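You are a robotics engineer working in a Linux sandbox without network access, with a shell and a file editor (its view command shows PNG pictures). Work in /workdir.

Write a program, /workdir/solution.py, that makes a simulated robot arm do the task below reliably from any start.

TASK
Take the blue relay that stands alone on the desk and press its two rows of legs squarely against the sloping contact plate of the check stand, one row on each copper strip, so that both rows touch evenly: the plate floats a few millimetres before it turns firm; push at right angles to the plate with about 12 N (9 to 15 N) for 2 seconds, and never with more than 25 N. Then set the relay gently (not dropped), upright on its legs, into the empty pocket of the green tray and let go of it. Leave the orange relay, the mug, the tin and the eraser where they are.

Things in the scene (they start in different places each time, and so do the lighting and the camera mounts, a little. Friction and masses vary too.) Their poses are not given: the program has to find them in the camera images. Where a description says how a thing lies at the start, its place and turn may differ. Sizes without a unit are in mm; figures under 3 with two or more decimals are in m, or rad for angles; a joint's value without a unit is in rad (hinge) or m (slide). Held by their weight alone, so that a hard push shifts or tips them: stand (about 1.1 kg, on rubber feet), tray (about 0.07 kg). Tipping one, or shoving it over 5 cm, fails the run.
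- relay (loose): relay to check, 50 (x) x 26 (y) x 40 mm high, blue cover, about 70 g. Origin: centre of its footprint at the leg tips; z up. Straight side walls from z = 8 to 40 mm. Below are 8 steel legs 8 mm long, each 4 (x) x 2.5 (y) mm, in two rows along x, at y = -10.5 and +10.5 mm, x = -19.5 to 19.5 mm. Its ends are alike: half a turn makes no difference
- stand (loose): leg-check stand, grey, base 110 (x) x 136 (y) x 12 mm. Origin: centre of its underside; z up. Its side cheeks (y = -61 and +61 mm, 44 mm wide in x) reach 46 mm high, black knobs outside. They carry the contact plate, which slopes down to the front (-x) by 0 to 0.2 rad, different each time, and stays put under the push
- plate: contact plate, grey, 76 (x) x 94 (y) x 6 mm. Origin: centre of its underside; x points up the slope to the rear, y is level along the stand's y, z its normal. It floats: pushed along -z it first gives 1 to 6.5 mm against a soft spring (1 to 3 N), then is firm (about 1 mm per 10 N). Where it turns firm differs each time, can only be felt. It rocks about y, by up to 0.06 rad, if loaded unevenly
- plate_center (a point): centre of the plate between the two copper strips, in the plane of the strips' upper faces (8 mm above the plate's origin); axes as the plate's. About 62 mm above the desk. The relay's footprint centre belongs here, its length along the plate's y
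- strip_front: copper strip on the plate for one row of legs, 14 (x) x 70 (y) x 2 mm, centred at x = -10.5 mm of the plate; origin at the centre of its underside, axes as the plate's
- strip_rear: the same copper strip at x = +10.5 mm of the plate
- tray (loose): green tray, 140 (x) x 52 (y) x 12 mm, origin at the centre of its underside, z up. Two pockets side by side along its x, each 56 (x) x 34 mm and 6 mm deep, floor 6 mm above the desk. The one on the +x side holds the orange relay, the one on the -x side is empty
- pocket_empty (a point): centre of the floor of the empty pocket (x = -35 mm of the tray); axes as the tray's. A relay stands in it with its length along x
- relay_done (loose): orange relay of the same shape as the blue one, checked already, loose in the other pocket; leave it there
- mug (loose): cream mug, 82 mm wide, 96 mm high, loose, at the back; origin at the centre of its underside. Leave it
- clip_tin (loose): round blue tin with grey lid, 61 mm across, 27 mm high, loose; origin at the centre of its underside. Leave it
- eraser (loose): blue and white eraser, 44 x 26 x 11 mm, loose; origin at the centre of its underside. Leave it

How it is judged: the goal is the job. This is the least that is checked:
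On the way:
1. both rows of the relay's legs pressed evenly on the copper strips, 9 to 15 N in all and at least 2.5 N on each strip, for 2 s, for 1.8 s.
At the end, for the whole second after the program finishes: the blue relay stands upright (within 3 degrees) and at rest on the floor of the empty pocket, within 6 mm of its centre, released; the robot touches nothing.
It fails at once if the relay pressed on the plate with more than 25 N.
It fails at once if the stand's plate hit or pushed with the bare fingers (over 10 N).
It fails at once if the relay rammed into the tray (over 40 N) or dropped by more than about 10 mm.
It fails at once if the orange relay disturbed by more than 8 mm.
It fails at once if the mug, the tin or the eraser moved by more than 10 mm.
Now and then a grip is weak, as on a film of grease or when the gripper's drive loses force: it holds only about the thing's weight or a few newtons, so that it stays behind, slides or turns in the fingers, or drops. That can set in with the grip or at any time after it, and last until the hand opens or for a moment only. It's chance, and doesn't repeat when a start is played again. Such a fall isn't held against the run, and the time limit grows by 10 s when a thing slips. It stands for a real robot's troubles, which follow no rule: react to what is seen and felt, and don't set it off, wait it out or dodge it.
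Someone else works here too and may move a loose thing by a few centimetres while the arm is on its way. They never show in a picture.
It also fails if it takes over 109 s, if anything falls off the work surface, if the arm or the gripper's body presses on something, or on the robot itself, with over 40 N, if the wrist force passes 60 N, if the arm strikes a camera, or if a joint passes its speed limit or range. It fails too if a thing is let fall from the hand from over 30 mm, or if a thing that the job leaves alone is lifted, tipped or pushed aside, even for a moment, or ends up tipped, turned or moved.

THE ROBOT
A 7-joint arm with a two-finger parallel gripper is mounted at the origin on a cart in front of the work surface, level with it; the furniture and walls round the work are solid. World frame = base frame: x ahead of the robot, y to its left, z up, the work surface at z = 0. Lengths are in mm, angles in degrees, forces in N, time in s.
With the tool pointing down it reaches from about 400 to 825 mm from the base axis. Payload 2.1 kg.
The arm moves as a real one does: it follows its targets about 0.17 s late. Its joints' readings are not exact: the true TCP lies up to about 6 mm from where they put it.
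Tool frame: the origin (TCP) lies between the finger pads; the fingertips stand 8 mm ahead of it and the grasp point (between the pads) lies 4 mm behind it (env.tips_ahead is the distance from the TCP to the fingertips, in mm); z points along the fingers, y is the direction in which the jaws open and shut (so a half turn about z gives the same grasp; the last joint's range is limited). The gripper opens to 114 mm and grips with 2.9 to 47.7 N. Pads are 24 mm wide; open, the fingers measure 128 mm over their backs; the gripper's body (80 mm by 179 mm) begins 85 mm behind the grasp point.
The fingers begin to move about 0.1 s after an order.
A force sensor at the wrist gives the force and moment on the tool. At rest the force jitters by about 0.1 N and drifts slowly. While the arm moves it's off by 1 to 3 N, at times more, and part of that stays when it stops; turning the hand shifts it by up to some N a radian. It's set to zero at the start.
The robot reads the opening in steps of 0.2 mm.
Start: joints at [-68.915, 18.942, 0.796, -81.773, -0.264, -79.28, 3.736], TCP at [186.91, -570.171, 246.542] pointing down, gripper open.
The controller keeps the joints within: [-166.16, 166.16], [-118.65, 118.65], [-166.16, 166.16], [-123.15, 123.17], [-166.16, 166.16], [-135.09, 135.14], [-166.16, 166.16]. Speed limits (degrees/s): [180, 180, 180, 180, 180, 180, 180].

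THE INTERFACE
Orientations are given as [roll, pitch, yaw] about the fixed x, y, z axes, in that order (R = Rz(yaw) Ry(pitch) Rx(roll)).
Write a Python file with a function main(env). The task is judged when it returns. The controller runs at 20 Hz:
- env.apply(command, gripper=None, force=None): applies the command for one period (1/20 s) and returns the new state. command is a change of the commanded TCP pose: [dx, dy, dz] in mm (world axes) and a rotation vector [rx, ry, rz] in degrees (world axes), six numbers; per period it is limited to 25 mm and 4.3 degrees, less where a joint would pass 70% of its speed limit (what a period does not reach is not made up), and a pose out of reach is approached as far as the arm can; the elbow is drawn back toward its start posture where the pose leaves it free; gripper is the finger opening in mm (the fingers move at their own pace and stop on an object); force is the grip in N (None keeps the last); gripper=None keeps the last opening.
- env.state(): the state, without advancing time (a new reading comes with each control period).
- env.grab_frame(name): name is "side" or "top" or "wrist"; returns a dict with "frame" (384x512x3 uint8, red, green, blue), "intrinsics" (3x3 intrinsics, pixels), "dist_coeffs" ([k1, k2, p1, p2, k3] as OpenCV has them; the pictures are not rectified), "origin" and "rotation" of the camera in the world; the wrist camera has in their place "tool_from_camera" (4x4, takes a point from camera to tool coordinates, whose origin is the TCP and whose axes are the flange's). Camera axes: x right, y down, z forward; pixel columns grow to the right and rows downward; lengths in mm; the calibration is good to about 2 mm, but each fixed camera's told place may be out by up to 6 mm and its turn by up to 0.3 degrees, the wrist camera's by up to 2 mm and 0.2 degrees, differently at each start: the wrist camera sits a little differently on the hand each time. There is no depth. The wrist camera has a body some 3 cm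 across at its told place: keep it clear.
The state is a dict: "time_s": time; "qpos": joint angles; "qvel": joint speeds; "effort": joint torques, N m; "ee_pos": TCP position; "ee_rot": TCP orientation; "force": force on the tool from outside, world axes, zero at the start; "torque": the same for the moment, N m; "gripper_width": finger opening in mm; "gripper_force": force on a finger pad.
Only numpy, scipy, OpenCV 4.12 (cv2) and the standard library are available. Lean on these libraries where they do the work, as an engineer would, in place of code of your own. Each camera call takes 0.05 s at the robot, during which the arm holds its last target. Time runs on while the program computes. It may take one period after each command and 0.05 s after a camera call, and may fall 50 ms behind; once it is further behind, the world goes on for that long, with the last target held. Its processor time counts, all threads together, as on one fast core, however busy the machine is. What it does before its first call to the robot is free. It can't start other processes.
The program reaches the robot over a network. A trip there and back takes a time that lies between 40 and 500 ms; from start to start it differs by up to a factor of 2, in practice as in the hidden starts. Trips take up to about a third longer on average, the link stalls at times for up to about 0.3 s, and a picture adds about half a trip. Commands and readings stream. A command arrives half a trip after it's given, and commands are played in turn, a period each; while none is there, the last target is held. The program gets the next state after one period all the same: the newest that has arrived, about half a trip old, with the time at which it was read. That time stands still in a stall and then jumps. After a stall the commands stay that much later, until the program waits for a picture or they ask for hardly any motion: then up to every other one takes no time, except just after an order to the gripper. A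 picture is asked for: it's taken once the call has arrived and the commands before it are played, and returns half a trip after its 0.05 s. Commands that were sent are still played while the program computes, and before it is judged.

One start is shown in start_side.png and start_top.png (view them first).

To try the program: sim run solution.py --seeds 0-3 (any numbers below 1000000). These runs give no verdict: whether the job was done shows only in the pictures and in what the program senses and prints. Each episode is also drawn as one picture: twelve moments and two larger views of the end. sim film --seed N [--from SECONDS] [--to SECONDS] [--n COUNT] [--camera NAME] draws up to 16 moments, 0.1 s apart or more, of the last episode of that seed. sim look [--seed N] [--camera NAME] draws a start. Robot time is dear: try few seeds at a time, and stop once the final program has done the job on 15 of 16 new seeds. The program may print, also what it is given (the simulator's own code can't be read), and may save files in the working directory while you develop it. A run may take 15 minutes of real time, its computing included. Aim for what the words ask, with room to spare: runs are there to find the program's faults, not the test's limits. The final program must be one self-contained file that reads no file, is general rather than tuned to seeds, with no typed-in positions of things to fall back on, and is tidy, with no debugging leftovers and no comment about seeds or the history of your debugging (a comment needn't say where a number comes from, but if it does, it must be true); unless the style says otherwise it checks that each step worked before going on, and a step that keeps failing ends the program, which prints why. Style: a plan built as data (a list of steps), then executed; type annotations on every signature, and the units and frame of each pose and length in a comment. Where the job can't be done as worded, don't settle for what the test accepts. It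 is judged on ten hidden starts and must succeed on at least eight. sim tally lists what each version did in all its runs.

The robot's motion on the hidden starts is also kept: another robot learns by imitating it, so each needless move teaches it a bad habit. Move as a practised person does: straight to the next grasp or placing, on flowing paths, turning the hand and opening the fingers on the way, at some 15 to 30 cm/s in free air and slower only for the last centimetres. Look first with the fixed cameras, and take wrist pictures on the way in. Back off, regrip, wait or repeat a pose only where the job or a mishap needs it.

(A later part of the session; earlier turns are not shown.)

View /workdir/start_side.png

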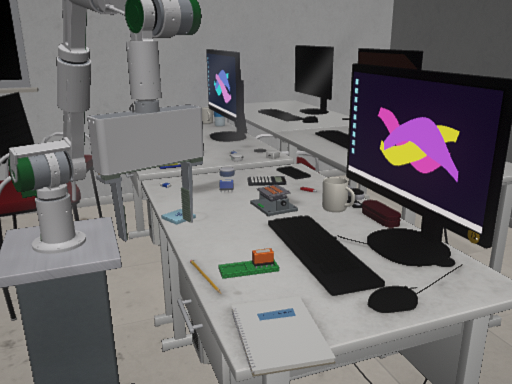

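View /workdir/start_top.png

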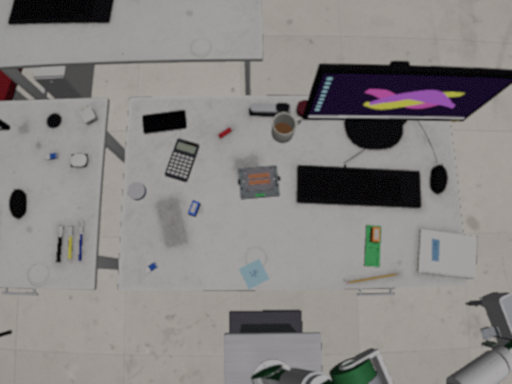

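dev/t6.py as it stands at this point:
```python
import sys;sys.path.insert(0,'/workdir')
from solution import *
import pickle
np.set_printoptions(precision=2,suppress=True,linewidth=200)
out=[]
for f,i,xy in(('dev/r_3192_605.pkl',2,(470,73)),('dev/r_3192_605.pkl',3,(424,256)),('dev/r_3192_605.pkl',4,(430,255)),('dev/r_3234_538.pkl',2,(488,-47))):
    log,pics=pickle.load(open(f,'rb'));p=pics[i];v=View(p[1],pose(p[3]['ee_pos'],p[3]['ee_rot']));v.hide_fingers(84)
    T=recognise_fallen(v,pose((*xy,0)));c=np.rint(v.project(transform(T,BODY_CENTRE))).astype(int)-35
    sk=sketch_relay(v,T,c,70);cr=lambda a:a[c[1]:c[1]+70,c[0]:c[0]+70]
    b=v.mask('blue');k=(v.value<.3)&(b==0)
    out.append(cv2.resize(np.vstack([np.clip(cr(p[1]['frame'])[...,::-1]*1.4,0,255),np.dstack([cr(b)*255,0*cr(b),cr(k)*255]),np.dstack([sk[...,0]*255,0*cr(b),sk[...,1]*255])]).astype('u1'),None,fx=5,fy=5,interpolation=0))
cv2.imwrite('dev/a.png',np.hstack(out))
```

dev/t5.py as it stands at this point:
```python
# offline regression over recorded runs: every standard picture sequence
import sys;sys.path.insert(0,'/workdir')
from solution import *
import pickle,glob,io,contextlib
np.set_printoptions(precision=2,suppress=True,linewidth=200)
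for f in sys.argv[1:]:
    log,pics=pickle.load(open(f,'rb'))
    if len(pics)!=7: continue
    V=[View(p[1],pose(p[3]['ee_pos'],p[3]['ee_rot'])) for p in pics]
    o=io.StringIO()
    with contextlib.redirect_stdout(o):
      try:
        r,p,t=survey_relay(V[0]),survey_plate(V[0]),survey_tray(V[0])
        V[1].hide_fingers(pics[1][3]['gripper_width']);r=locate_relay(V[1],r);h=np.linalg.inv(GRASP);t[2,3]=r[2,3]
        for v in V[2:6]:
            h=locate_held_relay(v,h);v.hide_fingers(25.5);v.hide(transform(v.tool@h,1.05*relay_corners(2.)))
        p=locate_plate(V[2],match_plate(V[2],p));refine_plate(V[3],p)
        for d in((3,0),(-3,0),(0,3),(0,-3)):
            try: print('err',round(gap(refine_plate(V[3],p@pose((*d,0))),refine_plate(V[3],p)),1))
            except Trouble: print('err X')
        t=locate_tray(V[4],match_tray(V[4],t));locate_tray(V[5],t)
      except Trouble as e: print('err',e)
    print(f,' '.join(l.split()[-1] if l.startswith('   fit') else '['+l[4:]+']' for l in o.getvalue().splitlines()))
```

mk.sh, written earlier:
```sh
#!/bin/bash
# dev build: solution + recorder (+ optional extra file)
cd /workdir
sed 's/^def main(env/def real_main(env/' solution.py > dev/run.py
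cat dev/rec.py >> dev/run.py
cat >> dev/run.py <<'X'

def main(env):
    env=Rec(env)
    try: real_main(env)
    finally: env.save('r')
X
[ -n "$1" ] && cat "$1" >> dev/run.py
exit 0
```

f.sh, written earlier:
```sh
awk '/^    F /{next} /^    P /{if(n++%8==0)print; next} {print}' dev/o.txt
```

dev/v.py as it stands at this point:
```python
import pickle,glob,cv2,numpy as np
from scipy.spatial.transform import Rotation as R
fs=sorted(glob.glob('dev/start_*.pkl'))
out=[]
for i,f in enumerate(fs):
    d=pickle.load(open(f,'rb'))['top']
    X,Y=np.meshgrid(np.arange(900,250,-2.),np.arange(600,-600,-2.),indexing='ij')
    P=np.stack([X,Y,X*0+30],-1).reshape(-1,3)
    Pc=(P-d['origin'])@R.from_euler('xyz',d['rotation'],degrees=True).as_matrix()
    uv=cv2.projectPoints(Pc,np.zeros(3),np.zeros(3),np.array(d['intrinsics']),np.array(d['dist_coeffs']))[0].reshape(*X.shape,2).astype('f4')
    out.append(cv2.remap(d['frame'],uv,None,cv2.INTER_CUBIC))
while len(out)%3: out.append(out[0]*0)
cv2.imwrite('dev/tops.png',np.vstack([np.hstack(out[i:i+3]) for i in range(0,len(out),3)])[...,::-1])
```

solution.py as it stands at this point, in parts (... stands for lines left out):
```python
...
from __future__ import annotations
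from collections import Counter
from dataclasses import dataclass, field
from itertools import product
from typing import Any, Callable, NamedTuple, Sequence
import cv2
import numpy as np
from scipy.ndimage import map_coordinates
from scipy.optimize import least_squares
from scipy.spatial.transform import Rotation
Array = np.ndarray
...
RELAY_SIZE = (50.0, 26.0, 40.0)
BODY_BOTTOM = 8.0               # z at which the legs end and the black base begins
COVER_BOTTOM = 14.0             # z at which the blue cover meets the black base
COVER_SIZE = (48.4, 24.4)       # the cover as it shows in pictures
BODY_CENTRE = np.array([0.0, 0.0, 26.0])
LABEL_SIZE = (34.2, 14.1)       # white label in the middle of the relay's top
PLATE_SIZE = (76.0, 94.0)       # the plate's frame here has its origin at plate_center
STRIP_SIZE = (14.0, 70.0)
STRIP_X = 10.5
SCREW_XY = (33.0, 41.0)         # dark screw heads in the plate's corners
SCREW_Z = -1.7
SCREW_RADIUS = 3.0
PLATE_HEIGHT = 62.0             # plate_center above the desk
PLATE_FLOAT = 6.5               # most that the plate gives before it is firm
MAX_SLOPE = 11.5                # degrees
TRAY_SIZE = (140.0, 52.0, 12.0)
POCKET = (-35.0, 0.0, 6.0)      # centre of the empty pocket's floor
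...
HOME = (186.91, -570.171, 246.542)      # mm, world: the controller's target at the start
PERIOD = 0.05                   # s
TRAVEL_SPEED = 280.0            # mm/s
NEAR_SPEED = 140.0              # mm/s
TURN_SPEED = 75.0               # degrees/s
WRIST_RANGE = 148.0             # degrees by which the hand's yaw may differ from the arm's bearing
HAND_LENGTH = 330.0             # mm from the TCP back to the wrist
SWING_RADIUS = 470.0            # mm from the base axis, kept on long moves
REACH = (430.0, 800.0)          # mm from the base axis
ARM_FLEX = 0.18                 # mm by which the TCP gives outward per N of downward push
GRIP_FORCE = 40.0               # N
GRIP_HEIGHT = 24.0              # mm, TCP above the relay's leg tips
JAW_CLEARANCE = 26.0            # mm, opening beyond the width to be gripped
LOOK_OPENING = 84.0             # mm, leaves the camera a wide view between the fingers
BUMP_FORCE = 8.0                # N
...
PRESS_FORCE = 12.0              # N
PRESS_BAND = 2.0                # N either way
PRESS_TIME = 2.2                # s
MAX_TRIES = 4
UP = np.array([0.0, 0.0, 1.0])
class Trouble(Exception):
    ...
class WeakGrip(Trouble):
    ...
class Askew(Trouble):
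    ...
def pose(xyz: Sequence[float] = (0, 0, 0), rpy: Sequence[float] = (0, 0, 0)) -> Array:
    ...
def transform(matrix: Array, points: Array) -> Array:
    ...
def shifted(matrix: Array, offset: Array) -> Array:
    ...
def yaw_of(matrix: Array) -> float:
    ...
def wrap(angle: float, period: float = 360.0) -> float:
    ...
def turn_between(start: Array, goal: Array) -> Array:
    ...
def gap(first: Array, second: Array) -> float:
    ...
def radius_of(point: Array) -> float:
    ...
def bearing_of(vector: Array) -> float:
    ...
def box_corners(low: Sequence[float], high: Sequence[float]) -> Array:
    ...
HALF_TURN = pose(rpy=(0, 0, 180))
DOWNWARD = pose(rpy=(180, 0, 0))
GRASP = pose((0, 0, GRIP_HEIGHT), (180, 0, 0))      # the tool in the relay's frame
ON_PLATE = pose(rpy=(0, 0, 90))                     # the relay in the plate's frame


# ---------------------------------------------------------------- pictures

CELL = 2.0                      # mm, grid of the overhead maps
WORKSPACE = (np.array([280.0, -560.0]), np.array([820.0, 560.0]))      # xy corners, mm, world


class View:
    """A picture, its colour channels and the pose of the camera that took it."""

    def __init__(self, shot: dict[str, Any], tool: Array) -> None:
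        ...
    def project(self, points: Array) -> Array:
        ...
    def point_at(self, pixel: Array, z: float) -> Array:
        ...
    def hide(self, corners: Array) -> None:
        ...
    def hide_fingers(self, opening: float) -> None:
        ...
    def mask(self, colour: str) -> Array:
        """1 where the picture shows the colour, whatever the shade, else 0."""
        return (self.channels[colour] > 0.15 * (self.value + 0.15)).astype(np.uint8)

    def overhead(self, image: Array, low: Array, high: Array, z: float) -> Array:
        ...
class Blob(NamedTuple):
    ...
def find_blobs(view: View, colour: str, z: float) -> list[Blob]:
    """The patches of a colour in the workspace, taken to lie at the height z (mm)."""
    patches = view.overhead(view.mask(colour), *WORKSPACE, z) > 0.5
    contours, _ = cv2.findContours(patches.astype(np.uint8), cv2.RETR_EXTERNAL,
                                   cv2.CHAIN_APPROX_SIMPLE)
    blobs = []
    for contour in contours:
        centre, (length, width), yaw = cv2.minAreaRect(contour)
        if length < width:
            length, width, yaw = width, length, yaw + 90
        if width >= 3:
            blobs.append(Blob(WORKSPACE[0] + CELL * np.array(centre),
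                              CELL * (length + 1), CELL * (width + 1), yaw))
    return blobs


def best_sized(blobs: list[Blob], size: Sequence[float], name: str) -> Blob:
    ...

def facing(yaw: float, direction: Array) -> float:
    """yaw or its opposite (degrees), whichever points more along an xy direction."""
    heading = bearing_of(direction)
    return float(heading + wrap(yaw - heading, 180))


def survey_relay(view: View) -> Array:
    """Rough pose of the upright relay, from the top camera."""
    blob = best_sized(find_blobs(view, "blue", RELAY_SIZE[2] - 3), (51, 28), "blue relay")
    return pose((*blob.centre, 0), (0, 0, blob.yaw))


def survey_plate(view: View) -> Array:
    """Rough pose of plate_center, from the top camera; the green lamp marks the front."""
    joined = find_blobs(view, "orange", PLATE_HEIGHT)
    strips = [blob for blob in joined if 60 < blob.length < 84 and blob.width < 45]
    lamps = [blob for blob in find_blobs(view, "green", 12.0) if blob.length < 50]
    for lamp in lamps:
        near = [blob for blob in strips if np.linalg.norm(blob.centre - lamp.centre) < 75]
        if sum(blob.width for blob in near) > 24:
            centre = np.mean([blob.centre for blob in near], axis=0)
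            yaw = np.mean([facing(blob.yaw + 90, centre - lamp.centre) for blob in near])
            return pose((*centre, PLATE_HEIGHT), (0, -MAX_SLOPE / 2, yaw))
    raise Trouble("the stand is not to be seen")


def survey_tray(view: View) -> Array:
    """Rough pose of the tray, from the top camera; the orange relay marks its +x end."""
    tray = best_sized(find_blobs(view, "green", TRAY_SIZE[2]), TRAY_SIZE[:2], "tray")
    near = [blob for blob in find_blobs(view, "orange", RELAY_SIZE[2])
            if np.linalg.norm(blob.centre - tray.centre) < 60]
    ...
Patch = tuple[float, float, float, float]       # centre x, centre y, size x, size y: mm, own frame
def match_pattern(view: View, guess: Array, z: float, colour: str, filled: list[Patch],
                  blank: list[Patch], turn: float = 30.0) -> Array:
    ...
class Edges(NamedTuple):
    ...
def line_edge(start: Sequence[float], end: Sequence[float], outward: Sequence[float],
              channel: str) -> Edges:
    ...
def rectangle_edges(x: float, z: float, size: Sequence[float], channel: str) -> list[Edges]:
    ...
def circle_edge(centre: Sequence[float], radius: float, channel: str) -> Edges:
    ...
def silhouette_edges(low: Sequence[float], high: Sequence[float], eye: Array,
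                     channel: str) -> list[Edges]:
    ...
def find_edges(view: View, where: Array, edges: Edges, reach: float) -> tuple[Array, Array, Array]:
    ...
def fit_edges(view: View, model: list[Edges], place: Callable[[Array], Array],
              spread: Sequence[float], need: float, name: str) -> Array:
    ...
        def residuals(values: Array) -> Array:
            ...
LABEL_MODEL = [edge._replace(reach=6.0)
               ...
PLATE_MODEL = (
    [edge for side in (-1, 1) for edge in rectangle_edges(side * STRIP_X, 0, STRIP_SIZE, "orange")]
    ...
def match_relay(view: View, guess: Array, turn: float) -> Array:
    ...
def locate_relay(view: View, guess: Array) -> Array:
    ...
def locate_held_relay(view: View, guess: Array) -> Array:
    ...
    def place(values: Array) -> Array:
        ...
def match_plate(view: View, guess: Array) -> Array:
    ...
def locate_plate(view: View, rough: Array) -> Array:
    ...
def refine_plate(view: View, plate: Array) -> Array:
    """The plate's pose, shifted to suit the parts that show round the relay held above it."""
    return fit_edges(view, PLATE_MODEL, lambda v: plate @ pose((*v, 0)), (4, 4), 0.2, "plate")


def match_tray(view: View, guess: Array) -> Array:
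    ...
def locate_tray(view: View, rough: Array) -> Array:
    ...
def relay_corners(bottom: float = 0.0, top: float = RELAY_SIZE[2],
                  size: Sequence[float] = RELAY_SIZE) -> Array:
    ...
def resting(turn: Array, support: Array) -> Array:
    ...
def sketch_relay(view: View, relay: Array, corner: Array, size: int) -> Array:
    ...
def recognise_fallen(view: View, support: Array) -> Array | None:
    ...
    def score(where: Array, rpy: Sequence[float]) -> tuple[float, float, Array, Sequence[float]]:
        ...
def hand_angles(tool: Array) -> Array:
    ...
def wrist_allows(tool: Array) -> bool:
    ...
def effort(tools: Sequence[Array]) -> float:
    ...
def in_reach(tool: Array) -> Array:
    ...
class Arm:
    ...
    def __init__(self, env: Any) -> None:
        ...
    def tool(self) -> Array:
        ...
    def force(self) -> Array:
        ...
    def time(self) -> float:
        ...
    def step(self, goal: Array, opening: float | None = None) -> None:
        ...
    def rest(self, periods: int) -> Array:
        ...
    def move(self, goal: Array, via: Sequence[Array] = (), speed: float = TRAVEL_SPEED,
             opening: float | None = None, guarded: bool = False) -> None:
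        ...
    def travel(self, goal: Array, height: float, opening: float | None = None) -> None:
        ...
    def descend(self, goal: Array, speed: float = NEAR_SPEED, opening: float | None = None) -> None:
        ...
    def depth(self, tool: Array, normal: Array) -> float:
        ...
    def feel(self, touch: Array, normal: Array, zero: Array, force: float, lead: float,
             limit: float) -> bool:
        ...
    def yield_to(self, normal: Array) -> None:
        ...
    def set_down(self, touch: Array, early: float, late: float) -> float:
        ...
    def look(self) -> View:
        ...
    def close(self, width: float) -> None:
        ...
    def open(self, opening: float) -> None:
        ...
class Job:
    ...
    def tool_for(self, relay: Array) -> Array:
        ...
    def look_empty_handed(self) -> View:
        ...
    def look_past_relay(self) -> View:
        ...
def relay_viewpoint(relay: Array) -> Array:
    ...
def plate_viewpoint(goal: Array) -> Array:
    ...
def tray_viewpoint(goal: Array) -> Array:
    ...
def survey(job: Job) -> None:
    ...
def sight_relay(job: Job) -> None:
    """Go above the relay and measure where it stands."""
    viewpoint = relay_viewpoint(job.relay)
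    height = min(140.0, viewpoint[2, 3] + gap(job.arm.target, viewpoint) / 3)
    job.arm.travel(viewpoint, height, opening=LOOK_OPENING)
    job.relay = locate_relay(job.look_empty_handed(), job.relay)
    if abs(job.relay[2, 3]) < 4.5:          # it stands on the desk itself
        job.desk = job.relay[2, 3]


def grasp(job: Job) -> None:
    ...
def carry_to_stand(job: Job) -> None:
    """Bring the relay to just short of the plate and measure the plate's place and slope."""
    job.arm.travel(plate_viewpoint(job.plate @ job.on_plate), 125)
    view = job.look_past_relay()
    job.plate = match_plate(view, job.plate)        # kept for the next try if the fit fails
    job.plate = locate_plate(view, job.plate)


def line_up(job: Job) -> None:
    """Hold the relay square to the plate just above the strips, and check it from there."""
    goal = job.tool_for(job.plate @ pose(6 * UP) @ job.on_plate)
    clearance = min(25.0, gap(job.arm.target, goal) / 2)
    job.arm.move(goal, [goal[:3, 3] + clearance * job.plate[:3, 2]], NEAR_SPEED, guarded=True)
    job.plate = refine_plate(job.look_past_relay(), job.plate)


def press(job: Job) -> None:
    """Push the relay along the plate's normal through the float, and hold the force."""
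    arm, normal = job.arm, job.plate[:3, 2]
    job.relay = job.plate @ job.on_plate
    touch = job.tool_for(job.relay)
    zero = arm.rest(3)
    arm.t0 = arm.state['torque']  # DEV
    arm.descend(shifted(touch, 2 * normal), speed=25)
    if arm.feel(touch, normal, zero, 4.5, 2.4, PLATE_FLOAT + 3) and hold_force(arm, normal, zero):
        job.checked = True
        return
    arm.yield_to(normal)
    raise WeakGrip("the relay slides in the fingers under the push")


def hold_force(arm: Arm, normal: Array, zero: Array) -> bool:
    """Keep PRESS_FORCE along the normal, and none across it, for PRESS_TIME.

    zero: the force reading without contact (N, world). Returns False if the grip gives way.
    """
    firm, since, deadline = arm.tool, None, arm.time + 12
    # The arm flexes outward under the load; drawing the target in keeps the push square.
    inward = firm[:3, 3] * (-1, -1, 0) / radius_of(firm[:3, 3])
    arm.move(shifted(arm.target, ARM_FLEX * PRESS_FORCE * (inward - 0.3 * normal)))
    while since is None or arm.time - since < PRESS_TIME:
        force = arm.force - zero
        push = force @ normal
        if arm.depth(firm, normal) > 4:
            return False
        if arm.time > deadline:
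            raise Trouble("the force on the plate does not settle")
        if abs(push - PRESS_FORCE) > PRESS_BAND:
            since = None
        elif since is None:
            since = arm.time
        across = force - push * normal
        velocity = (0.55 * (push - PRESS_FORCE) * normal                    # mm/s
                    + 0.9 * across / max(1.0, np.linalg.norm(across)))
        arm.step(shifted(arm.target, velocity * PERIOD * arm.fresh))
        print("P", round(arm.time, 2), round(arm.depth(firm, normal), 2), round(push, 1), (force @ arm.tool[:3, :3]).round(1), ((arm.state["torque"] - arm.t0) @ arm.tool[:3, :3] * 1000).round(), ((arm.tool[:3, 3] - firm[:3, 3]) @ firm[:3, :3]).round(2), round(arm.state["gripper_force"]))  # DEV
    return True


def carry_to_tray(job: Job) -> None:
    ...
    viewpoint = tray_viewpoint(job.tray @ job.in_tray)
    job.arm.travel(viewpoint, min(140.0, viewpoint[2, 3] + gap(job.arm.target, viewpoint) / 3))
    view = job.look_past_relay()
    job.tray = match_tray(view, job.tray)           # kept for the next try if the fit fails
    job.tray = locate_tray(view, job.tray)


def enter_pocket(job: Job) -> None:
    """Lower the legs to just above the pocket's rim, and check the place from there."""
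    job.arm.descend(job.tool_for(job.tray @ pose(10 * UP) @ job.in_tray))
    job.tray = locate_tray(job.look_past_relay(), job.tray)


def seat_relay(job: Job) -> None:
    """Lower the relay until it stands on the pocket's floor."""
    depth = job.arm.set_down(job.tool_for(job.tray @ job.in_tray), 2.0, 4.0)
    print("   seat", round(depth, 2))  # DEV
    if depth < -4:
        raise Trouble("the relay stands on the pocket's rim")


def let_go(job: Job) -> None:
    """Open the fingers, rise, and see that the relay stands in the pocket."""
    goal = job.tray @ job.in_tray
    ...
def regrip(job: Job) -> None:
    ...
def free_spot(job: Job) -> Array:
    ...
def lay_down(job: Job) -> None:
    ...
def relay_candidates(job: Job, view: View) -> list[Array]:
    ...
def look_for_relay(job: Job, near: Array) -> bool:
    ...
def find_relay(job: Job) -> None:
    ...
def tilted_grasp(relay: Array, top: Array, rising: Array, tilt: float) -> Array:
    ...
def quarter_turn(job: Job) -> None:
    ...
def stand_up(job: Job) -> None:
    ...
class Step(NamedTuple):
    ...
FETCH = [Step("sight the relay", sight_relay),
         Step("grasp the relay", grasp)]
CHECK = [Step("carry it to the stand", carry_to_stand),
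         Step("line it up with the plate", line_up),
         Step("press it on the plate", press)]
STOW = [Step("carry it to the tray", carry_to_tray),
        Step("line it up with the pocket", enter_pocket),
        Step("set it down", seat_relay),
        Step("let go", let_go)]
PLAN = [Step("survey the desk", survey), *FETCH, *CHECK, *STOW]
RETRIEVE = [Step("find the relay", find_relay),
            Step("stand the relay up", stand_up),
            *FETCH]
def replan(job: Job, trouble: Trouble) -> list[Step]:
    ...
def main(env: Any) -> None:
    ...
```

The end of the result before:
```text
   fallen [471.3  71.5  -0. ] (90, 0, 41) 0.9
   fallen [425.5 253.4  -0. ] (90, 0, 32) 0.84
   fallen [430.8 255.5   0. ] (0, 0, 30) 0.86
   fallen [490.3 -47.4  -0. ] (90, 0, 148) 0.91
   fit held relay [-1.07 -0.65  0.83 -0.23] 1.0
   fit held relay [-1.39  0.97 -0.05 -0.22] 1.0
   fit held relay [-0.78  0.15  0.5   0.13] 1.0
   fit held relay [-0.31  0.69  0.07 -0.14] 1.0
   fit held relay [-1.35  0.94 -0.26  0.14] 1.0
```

```bash
cd /workdir; python - <<'E'
s=open('solution.py').read()
def rep(a,b):
    global s
    assert s.count(a)==1,a
    s=s.replace(a,b)
rep("""    patches = view.overhead(view.mask(colour), *WORKSPACE, z) > 0.5
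    contours, _ = cv2.findContours(patches.astype(np.uint8), cv2.RETR_EXTERNAL,
                                   cv2.CHAIN_APPROX_SIMPLE)
""","""    patches = (view.overhead(view.mask(colour), *WORKSPACE, z) > 0.5).astype(np.uint8)
    patches = cv2.morphologyEx(patches, cv2.MORPH_CLOSE, np.ones((5, 5), np.uint8))
    contours, _ = cv2.findContours(patches, cv2.RETR_EXTERNAL, cv2.CHAIN_APPROX_SIMPLE)
""")
rep("> 0.15 * (self.value","> MIN_SATURATION * (self.value")
rep("CELL = 2.0 ","MIN_SATURATION = 0.15           # from which a pixel counts as coloured\nCELL = 2.0 ")
rep("    if abs(job.relay[2, 3]) < 4.5:          # it stands on the desk itself","    if abs(job.relay[2, 3]) < 8 and gap(job.relay, job.tray) > 80:      # on the desk itself")
rep("+ 0.9 * across / max(1.0, np.linalg.norm(across)))","+ 0.9 * (across - 0.3 * (across @ inward) * normal))")
rep("        across = force - push * normal\n","        across = np.clip(force - push * normal, -2.0, 2.0)\n")
open('solution.py','w').write(s)
E
cat > dev/t8.py <<'E'
import sys;sys.path.insert(0,'/workdir')
from solution import *
import solution as S,pickle,glob
shots=[pickle.load(open(f,'rb'))['top'] for f in glob.glob('dev/start_*.pkl')]+[pickle.load(open(f,'rb'))[1][0][1] for f in glob.glob('dev/r_*.pkl')]
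seen=set()
for d in shots:
    k=tuple(np.round(d['origin']))
    if k in seen: continue
    seen.add(k);v=View(d,np.eye(4));row=[]
    for g in(survey_relay,survey_plate,survey_tray):
        S.MIN_SATURATION=.15;ref=g(v);r=''
        for t in(.06,.08,.1,.12,.15,.18,.21,.24,.27,.3):
            S.MIN_SATURATION=t
            try: T=g(v);r+='#' if gap(T,ref)<6 and abs(wrap(yaw_of(T)-yaw_of(ref),180))<10 else '!'
            except Trouble: r+='.'
        row.append(r)
    print(k,*row)
E
python dev/t8.py
```

```text
(np.float64(343.0), np.float64(56.0), np.float64(1375.0)) #####..... ########.. ##########
(np.float64(317.0), np.float64(62.0), np.float64(1380.0)) !#!#####!. ########.. #######...
(np.float64(342.0), np.float64(74.0), np.float64(1347.0)) #!######## ########.. #######...
(np.float64(344.0), np.float64(63.0), np.float64(1348.0)) #!!#####!! ########.. ##########
(np.float64(342.0), np.float64(74.0), np.float64(1356.0)) !!!#####!! #######... ##########
(np.float64(314.0), np.float64(58.0), np.float64(1378.0)) #!!######! ########.. #######...
(np.float64(325.0), np.float64(45.0), np.float64(1377.0)) !#######.. #######... #######...
(np.float64(342.0), np.float64(64.0), np.float64(1352.0)) #!#####!.. #######... ##########
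(np.float64(328.0), np.float64(56.0), np.float64(1381.0)) #!!####... #######... ##########
(np.float64(317.0), np.float64(69.0), np.float64(1371.0)) .#!!####!. ########.. #######...
(np.float64(319.0), np.float64(61.0), np.float64(1350.0)) !#######.. ########.. ##########
(np.float64(323.0), np.float64(54.0), np.float64(1380.0)) ##!###.... #########. ########..
(np.float64(331.0), np.float64(58.0), np.float64(1382.0)) #!#####!!. #####..... #######...
```

```bash
cd /workdir; sed -i 's/(self.value + 0.15))/(self.value + 0.6))/; s/^MIN_SATURATION = 0.15 /MIN_SATURATION = 0.08 /' solution.py; sed -i 's/=.15;ref/=.08;ref/; s/for t in(.*):/for t in(.03,.04,.05,.06,.07,.08,.09,.1,.12,.14,.16):/; s/print(k,/print(/' dev/t8.py; python dev/t8.py; python dev/t6.py; python dev/t5.py dev/r_*.pkl
```

```text
!#######... ########### ###########
!!######### ########### ##########.
!########## ########### ##########.
!!!######## ########### ###########
!########## .#########. ###########
!########## ########### ##########.
!!######### ##########. ##########.
!#!#######! ########### ###########
!#########. ##########. ###########
!!!#!###### ########### ###########
!########## ########### ###########
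!!########. ########### ###########
!#########! ########... ##########.
   fallen [472.1  72.2  -0. ] (90, 0, 41) 0.91
   fallen [425.5 253.4  -0. ] (90, 0, 32) 0.84
   fallen [430.8 255.5   0. ] (0, 0, 30) 0.88
   fallen [489.5 -46.8  -0. ] (90, 0, 148) 0.91
dev/r_3137_575.pkl 0.91 1.0 1.0 1.0 1.0 1.0 0.45 0.45 0.45 [0.0] 0.45 0.45 [0.0] 0.45 0.45 [0.0] 0.45 0.45 [0.0] 0.69 0.6
dev/r_3169_624.pkl 1.0 1.0 1.0 1.0 1.0 1.0 0.46 0.46 0.46 [0.0] 0.46 0.46 [0.0] 0.46 0.46 [0.0] 0.46 0.46 [0.0] 0.44 0.46
dev/r_3172_691.pkl 1.0 1.0 1.0 1.0 1.0 1.0 0.45 0.45 0.45 [0.0] 0.45 0.45 [0.0] 0.45 0.45 [0.0] 0.45 0.45 [0.0] 0.66 0.58
dev/r_3248_445.pkl 1.0 1.0 1.0 1.0 1.0 1.0 0.45 0.45 0.45 [0.0] 0.45 0.45 [0.0] 0.45 0.45 [0.0] 0.45 0.45 [0.0] 0.68 0.46
dev/r_3424_739.pkl 1.0 1.0 1.0 1.0 1.0 1.0 0.44 0.44 0.44 [0.0] 0.44 0.44 [0.0] 0.44 0.44 [0.0] 0.44 0.44 [0.0] 0.54 0.44
```

```bash
cd /workdir; cat > dev/t9.py <<'E'
exec(open('dev/t8.py').read().split('for d in shots')[0])
for d in shots:
    k=tuple(np.round(d['origin']))
    if k in seen: continue
    seen.add(k);v=View(d,np.eye(4))
    for t in (.05,.07):
      S.MIN_SATURATION=t;o=[]
      for b in find_blobs(v,'blue',37):
        if abs(b.length-51)+abs(b.width-28)<22:
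            T=pose((*b.centre,37),(0,0,b.yaw));f=lambda P:map_coordinates(v.channels['blue'],v.project(transform(T,np.array(P,float))).T[::-1],order=1).mean()
            rim=f([(x,y,0) for x in(-20,-10,0,10,20) for y in(-10,10)]+[(-21,0,0),(21,0,0)]);c=f([(x,0,0) for x in(-8,0,8)])
            o.append(f'({b.centre[0]:.0f},{b.centre[1]:.0f}) {b.length:.0f}x{b.width:.0f} {rim-c:.2f}')
      print(t,o)
E
python dev/t9.py
```

```text
0.05 ['(406,-228) 55x31 0.21']
0.07 ['(406,-228) 54x30 0.20']
0.05 ['(543,224) 55x35 0.28']
0.07 ['(542,224) 52x34 0.27']
0.05 ['(514,-207) 56x34 0.31']
0.07 ['(512,-206) 54x30 0.32']
0.05 ['(582,289) 58x35 0.28', '(342,66) 48x35 -0.02']
0.07 ['(582,288) 55x34 0.26']
0.05 ['(480,344) 54x34 0.28', '(346,54) 56x38 -0.01']
0.07 ['(480,344) 54x34 0.28', '(414,-548) 70x26 -0.05']
0.05 ['(354,64) 48x36 -0.03', '(390,-298) 54x34 0.24']
0.07 ['(390,-298) 55x33 0.24']
0.05 ['(431,-316) 56x36 0.24']
0.07 ['(432,-315) 54x34 0.23']
0.05 ['(571,190) 56x32 0.25', '(345,71) 32x28 -0.01', '(604,56) 48x47 -0.00', '(634,-13) 53x28 -0.02']
0.07 ['(571,190) 56x30 0.26']
0.05 ['(356,377) 32x26 -0.27', '(447,269) 58x33 0.24']
0.07 ['(447,268) 57x32 0.24']
0.05 ['(380,444) 33x31 -0.30', '(610,-182) 57x17 -0.01', '(442,-220) 58x34 0.20', '(667,-359) 34x25 0.00', '(580,-354) 54x18 -0.01', '(588,-407) 39x23 -0.01', '(599,-456) 43x23 -0.01', '(670,-445) 60x25 0.01', '(633,-495) 50x42 -0.00']
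0.07 ['(380,445) 31x27 -0.29', '(648,416) 54x28 -0.03', '(442,-219) 55x32 0.21']
0.05 ['(360,332) 56x31 0.29']
0.07 ['(360,331) 55x31 0.29']
0.05 ['(374,-253) 58x33 0.26']
0.07 ['(375,-253) 59x31 0.25']
0.05 ['(377,-295) 55x35 0.23', '(413,-547) 72x28 -0.04']
0.07 ['(376,-294) 53x33 0.22']
```

```bash
cd /workdir; python - <<'E'
s=open('solution.py').read()
def between(a,b,new):
    global s
    i=s.index(a);j=s.index(b,i) if b else len(s);s=s[:i]+new+s[j:]
between("def survey_relay","def survey_plate",'''def survey_relay(view: View) -> Array:
    """Rough pose of the upright relay, from the top camera: a blue rim round a pale label."""
    rim = np.array(list(product((-20, -10, 0, 10, 20), (-10, 10), [37])))   # mm, relay frame
    label = np.array([(x, 0, RELAY_SIZE[2]) for x in (-8, 0, 8)])

    def contrast(relay: Array) -> float:
        """How much bluer the rim is than the label, for a pose of the relay."""
        rim_blue, label_blue = (
            map_coordinates(view.channels["blue"], view.project(transform(relay, points)).T[::-1],
                            order=1).mean() for points in (rim, label))
        return float(rim_blue - label_blue)

    poses = [pose((*blob.centre, 0), (0, 0, blob.yaw)) for blob in find_blobs(view, "blue", 37.0)]
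    relay = max(poses, key=contrast, default=None)
    if relay is None or contrast(relay) < 0.06:
        raise Trouble("the blue relay is not to be seen")
    return relay


''')
s=s.replace("MIN_SATURATION = 0.08 ","MIN_SATURATION = 0.075")
open('solution.py','w').write(s)
E
python dev/t8.py | head -20
cat > dev/x1.py <<'E'
def survey2(job):
    survey(job)
    job.relay=job.relay@pose((25,-28,0),(0,0,20))
    job.plate=shifted(job.plate@job.on_plate@pose((45,10,0),(0,0,15))@np.linalg.inv(job.on_plate),np.zeros(3))
    job.plate=pose((*job.plate[:2,3],62),(0,-5.75,yaw_of(job.plate)))
    job.tray=job.tray@pose((35,-25,0),(0,0,-15))
PLAN[0]=Step('survey',survey2)
done=set()
def leave(job):
    if 'l' not in done:
        done.add('l'); job.arm.yield_to(UP); job.arm.step(job.arm.target,34); job.arm.rest(4)
        job.arm.move(shifted(job.arm.target,35*UP)); job.arm.step(job.arm.target,14)
    carry_to_tray(job)
STOW[0]=PLAN[6]=Step('carry tray',leave)
E
dev/mk.sh dev/x1.py; sim run dev/run.py --seeds 13 > dev/o.txt; sh dev/f.sh
cat > dev/x2.py <<'E'
done=set()
def lu(job):
    if 'a' not in done: done.add('a'); raise Askew('test')
    line_up(job)
CHECK[1]=PLAN[4]=Step('line',lu)
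def su(job):
    if 'b' not in done: done.add('b'); quarter_turn(job)
    stand_up(job)
RETRIEVE[1]=Step('stand up',su)
E
dev/mk.sh dev/x2.py; sim run dev/run.py --seeds 14 > dev/o.txt; sh dev/f.sh
```

```text
########... ########### ###########
########### ########### ##########.
########### ########### ##########.
########### ########### ###########
########### .#########. ###########
########### ########### ##########.
########### ##########. ##########.
##########! ########### ###########
.#########. ##########. ###########
..######### ########### ###########
########### ########### ###########
##########. ########### ###########
##########. ########... ##########.
seed 13: ran (32.42 s, 0.4 s of it while the program computed)
  peaks (forces smoothed over 0.04 s; joint_speed as a share of its limit): {'wrist_N': 14.14, 'joint_speed': 0.48}; upsets: ['relay was moved 32 mm at 3.4 s']
  printed:
    > survey 0.0
    > sight the relay 0.0
       look 4.71 [ 0.5  -2.68  0.07] [-0.09 -0.   -0.31] [ 12.  24.  21. -98. -10. -60.   7.]
       fit relay [ 0.57  0.32  0.73 -0.28] 1.0
    > grasp the relay 4.71
    > carry it to the stand 6.55
       look 9.01 [-0.23  2.44  0.15] [ 0.1  -0.03  0.16] [  8.  28.  11. -85.  -6. -68. -61.]
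       fit held relay [-1.72  0.19  0.49 -0.2 ] 1.0
       held [ 0.73  1.44 23.51] [-0.   0.2  0. ]
       fit plate [ 0.04 -0.92  0.12 -0.61 -4.75] 0.41
    9.0 s, step 'carry it to the stand': the plate is not recognised in the wrist picture.
    > carry it to the stand 9.01
       look 10.12 [ 1.06  4.7  -0.29] [ 0.18 -0.16  0.25] [  9.  25.   5. -90.  -2. -65. -51.]
       fit held relay [-0.08 -0.   -0.02 -0.39] 1.0
       held [ 0.92  1.44 23.53] [-0.    0.59  0.  ]
       fit plate [-0.48 -1.39  1.03 -0.21 -3.82] 1.0
    > line it up with the plate 10.12
       look 11.79 [ 0.56 -0.36  0.93] [-0.01 -0.03 -0.13] [ 15.  29.   4. -87.  -4. -62. -45.]
       fit held relay [-0.04  0.03 -0.09  0.1 ] 1.0
       held [ 0.82  1.42 23.62] [0.   0.49 0.  ]
       fit plate [ 2.66 -6.13] 0.39
    > press it on the plate 11.79
    P 14.55 0.57 8.4 [-1.  -0.8 -8.4] [ 200. -232.    4.] [-0.    0.03  0.57] 40
    P 14.95 1.24 12.5 [ -1.   -0.7 -12.4] [ 132. -132.   17.] [-0.04 -0.06  1.24] 40
    P 15.34 1.49 14.9 [ -0.5  -0.6 -14.9] [ 170. -111.   38.] [-0.04 -0.12  1.49] 40
    P 15.74 1.36 14.1 [ -0.6  -0.  -14.1] [ 58. -34.  60.] [ 0.01 -0.2   1.36] 40
    P 16.14 1.19 13.0 [  0.    0.2 -13. ] [-43.  43.  49.] [-0.01 -0.25  1.19] 40
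    P 16.54 1.16 12.8 [ -0.3   0.3 -12.8] [-40.  36.  42.] [-0.02 -0.26  1.16] 40
    P 16.93 1.13 12.3 [ -0.1   0.3 -12.3] [-37.  27.  51.] [-0.02 -0.26  1.13] 40
    P 17.36 1.11 12.0 [ -0.1  -0.1 -12. ] [-46.  35.  45.] [-0.04 -0.26  1.11] 40
    P 17.73 1.08 12.3 [ -0.1   0.1 -12.3] [-44.  23.  46.] [-0.02 -0.26  1.08] 40
    > carry tray 17.99
    19.2 s, step 'carry tray': the relay has left the fingers.
    > find the relay 19.16
       look 20.15 [-0.17  0.59  0.12] [ 0.05 -0.08  0.06] [ 14.  25.  -1. -87.   0. -68. -44.]
       fallen [632.8 140.8  63. ] (0, 0, 90) 0.93
    > stand the relay up 20.15
    > sight the relay 20.15
       look 21.2 [-1.28  0.73 -0.14] [0.   0.17 0.04] [ 16.  27.   1. -85.  -2. -67. -47.]
       fit relay [-0.66 -0.18  0.12 -0.35] 1.0
    > grasp the relay 21.2
    > carry tray 22.78
       look 25.46 [ 0.05  0.34 -0.36] [ 0.03  0.03 -0.06] [  -8.   20.  -13. -104.    5.  -57.  -41.]
       fit held relay [-3.07 -0.23 -0.16 -0.06] 1.0
       held [ 0.77  1.47 24.15] [ 0.    0.06 -0.  ]
       fit tray [-0.7   1.38 -0.85] 0.38
    > line it up with the pocket 25.46
       look 27.3 [0.03 0.06 0.11] [ 0.01 -0.01 -0.05] [ -13.   19.   -9. -112.    4.  -50.  -57.]
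       fit held relay [-0.02  0.03 -0.06  0.06] 1.0
       held [ 0.71  1.44 24.21] [ 0.    0.01 -0.  ]
       fit tray [ 0.25 -1.3   0.16] 0.54
    > set it down 27.3
       seat -0.05
    > let go 29.23
       look 30.99 [-0.03  0.23 -0.17] [-0.01  0.01 -0.05] [ -14.   15.   -8. -109.    2.  -55.  -56.]
       fit relay [ 0.46  0.37  0.08 -0.2 ] 1.0
       fit tray [ 0.59  0.09 -0.05] 0.7
    The relay stands 0.3 mm from the pocket's centre. [-0.1  0.3  0.1]
    Done after 31.0 s.
    /workdir/dev/r_3430_472.pkl
seed 13 drawn, picture: /workdir/pics/film_28_13.png
1 run
seed 14: ran (49.88 s, 0.63 s of it while the program computed)
  peaks (forces smoothed over 0.04 s; joint_speed as a share of its limit): {'wrist_N': 12.31, 'joint_speed': 0.37}
  printed:
    > survey the desk 0.0
    > sight the relay 0.0
       look 3.1 [-0.4  -0.34  0.19] [-0.03  0.01 -0.14] [-32.  26.   6. -94.  -3. -60.  52.]
       fit relay [-0.77  0.81 -0.22  1.38] 1.0
    > grasp the relay 3.1
    > carry it to the stand 4.54
       look 7.75 [ 0.08 -0.51  0.07] [-0.03 -0.01 -0.11] [  15.   16.   11. -103.   -3.  -62.   83.]
       fit held relay [-2.14  0.19  0.4  -0.08] 1.0
       held [-0.46  0.97 23.6 ] [-0.    0.08  0.  ]
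       fit plate [ 0.72 -0.08 -0.54 -1.75  2.03] 1.0
    > line 7.75
    7.8 s, step 'line': test.
    > lay it down 7.75
    > find the relay 18.92
       look 20.62 [-0.14  0.43 -0.1 ] [ 0.01  0.06 -0.02] [  -1.    9.   -4. -108.    1.  -62.   49.]
       fallen [ 4.818e+02 -1.018e+02 -2.000e-01] (0, 0, 126) 0.82
    > stand up 20.62
       look 28.52 [-0.16  0.66 -0.43] [-0.01  0.04  0.02] [   2.   12.   -7. -106.    2.  -63.   97.]
       fallen [ 4.787e+02 -1.017e+02 -2.000e-01] (0, 0, 79) 0.84
    > sight the relay 28.52
       look 29.96 [-0.09 -0.16  0.67] [-0.    0.01 -0.07] [  -2.   16.   -7. -110.    2.  -55.   91.]
       fit relay [-0.82  0.03 -1.01 -1.01] 1.0
    > grasp the relay 29.96
    > carry it to the stand 31.36
       look 33.83 [ 0.14 -0.31  0.03] [-0.02 -0.02 -0.08] [  18.   16.    7. -102.   -2.  -62.   82.]
       fit held relay [-2.02  0.19  0.76 -0.28] 1.0
       held [-0.16  0.92 23.24] [-0.    0.28  0.  ]
       fit plate [ 0.08 -0.13  0.36  0.   -0.18] 1.0
    > line 33.83
       look 35.53 [ 0.19 -1.25  0.13] [-0.    0.01 -0.19] [  14.   16.    2. -107.    3.  -50.   71.]
       fit held relay [ 0.16 -0.1   0.52  0.08] 1.0
       held [-0.06  1.01 22.72] [-0.   0.2  0. ]
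       fit plate [-0.12 -1.18] 0.44
    > press it on the plate 35.53
    P 38.23 0.7 9.5 [-0.9  1.5 -9.5] [-407. -276.   -2.] [ 0.01 -0.01  0.7 ] 40
    P 38.61 0.7 9.5 [-1.   1.5 -9.5] [-400. -251.    8.] [ 0.22 -0.47  0.7 ] 40
    P 39.02 0.88 10.7 [ -0.7   1.6 -10.7] [-354. -246.    3.] [ 0.22 -0.41  0.88] 40
    P 39.43 1.01 11.9 [ -0.7   1.2 -11.9] [-299. -238.    7.] [ 0.18 -0.37  1.01] 40
    P 39.83 1.1 12.3 [ -0.7   0.9 -12.4] [-242. -230.   12.] [ 0.18 -0.32  1.1 ] 40
    P 40.23 1.14 13.0 [ -0.6   0.8 -13. ] [-165. -220.    9.] [ 0.18 -0.28  1.14] 40
    P 40.62 1.17 12.9 [ -0.3   0.3 -12.9] [ -80. -192.   -3.] [ 0.14 -0.24  1.17] 40
    > carry it to the tray 40.92
       look 43.21 [-0.43 -0.82 -0.51] [-0.07  0.03 -0.07] [  36.   12.    8. -113.   -2.  -55.   39.]
       fit held relay [-0.1   0.1  -0.16  0.11] 1.0
       held [-0.24  0.91 22.88] [-0.    0.09  0.  ]
       fit tray [-1.69 -0.07 -1.75] 0.72
    > line it up with the pocket 43.21
       look 44.62 [0.34 0.47 0.01] [ 0.08 -0.1  -0.07] [  38.   17.    3. -115.   -1.  -49.   38.]
       fit held relay [-2.04  0.14 -0.1   0.06] 1.0
       held [-0.33  0.91 22.98] [-0.    0.03  0.  ]
       fit tray [1.04 0.91 0.12] 0.6
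    > set it down 44.62
       seat -1.18
    > let go 46.41
       look 48.44 [-0.12 -0.06 -0.17] [-0.01  0.01 -0.07] [  43.   14.   -2. -111.    1.  -55.   36.]
       fit relay [-2.23  0.18  0.86 -0.28] 1.0
       fit tray [-0.07 -0.09 -0.02] 0.78
    The relay stands 0.2 mm from the pocket's centre. [-0.2  0.1  0.9]
    Done after 48.4 s.
    /workdir/dev/r_3180_578.pkl
seed 14 drawn, picture: /workdir/pics/film_29_14.png
1 run
```

```bash
cd /workdir; python - <<'E'
s=open('solution.py').read()
def rep(a,b):
    global s
    assert s.count(a)==1,a
    s=s.replace(a,b)
def between(a,b,new):
    global s
    i=s.index(a);j=s.index(b,i) if b else len(s);s=s[:i]+new+s[j:]
rep("(inward - 0.3 * normal)))\n","(inward - 0.3 * normal)))\n    arm.rest(3)\n")
rep("0.55 * (push","0.45 * (push")
rep('(4, 4), 0.2, "plate")','(4, 4), 0.27, "plate")')
between("def line_up(","def press(",'''def line_up(job: Job) -> None:
    """Hold the relay square to the plate just above the strips, and check it from there."""
    for _ in range(3):
        goal = job.tool_for(job.plate @ pose(6 * UP) @ job.on_plate)
        clearance = min(25.0, gap(job.arm.target, goal) / 3)
        job.arm.move(goal, [goal[:3, 3] + clearance * job.plate[:3, 2]], NEAR_SPEED, guarded=True)
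        before, job.plate = job.plate, refine_plate(job.look_past_relay(), job.plate)
        if abs((job.plate[:3, 3] - before[:3, 3]) @ before[:3, 0]) < 2.5:       # mm across the strips
            return
    raise Trouble("the legs do not come to stand over the strips")


''')
between("def enter_pocket(","def seat_relay(",'''def enter_pocket(job: Job) -> None:
    """Lower the legs to just above the pocket's rim, and check the place from there."""
    for _ in range(3):
        goal = job.tray @ job.in_tray
        job.arm.descend(job.tool_for(shifted(goal, 10 * UP)))
        job.tray = locate_tray(job.look_past_relay(), job.tray)
        if gap(job.tray @ job.in_tray, goal) < 4:
            return
    raise Trouble("the legs do not come to stand over the pocket")


''')
open('solution.py','w').write(s)
E
cat > dev/x2.py <<'E'
done=set()
def g2(job):
    if 'b' not in done:
        done.add('b')
        for _ in range(2):
            if job.relay[2,2]>.9: quarter_turn(job)
        raise Trouble('test: on end')
    grasp(job)
PLAN[2]=Step('g',g2)
_ap=Rec.apply
def ap(s,c,gripper=None,force=None):
    st=s.e.state(); s.k=getattr(s,'k',0)
    if 'c' in done and s.k==0 and np.hypot(*(st['ee_pos'][:2]-TR[0]))<200: s.k=1
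    if s.k:
        s.k+=1
        if s.k==2: gripper=34
        if s.k==7: gripper=14
    return _ap(s,c,gripper,force)
Rec.apply=ap
TR=[]
def ct(job):
    done.add('c');TR.append(job.tray[:2,3]);carry_to_tray(job)
STOW[0]=PLAN[6]=Step('carry tray',ct)
E
dev/mk.sh dev/x2.py; sim run dev/run.py --seeds 15 > dev/o.txt; sh dev/f.sh | grep -v -E "held|look"
```

```text
seed 15: ran (30.99 s, 1.27 s of it while the program computed)
  peaks (forces smoothed over 0.04 s; joint_speed as a share of its limit): {'wrist_N': 5.64, 'joint_speed': 0.65}
  printed:
    > survey the desk 0.0
    > sight the relay 0.0
       fit relay [-1.   -0.91  0.07 -0.35] 1.0
    > g 2.79
       fallen [ 4.577e+02 -2.461e+02  1.000e-01] (0, 90, 240) 0.53
    12.1 s, step 'g': test: on end.
    > find the relay 12.05
       fallen [ 4.545e+02 -2.473e+02  1.000e-01] (0, 90, 240) 0.66
    > stand the relay up 13.09
    24.0 s, step 'stand the relay up': the relay is not seen where it was put down.
    > find the relay 24.04
       fallen [3.74e+02 9.37e+01 1.00e-01] (0, 90, 304) -0.02
    24.9 s, step 'find the relay': the relay is not to be found.
    > find the relay 24.94
       fallen [3.404e+02 6.510e+01 1.000e-01] (0, 0, 118) -0.7
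    26.3 s, step 'find the relay': the relay is not to be found.
    > find the relay 26.33
       fallen [3.401e+02 6.470e+01 1.000e-01] (0, 0, 128) -0.71
    27.7 s, step 'find the relay': the relay is not to be found.
    > find the relay 27.69
       fallen [3.403e+02 6.560e+01 1.000e-01] (0, 0, 131) -0.69
    29.1 s, step 'find the relay': the relay is not to be found.
    Giving up: that step has failed 4 times.
    /workdir/dev/r_3220_455.pkl
seed 15 drawn, picture: /workdir/pics/film_30_15.png
1 run
```

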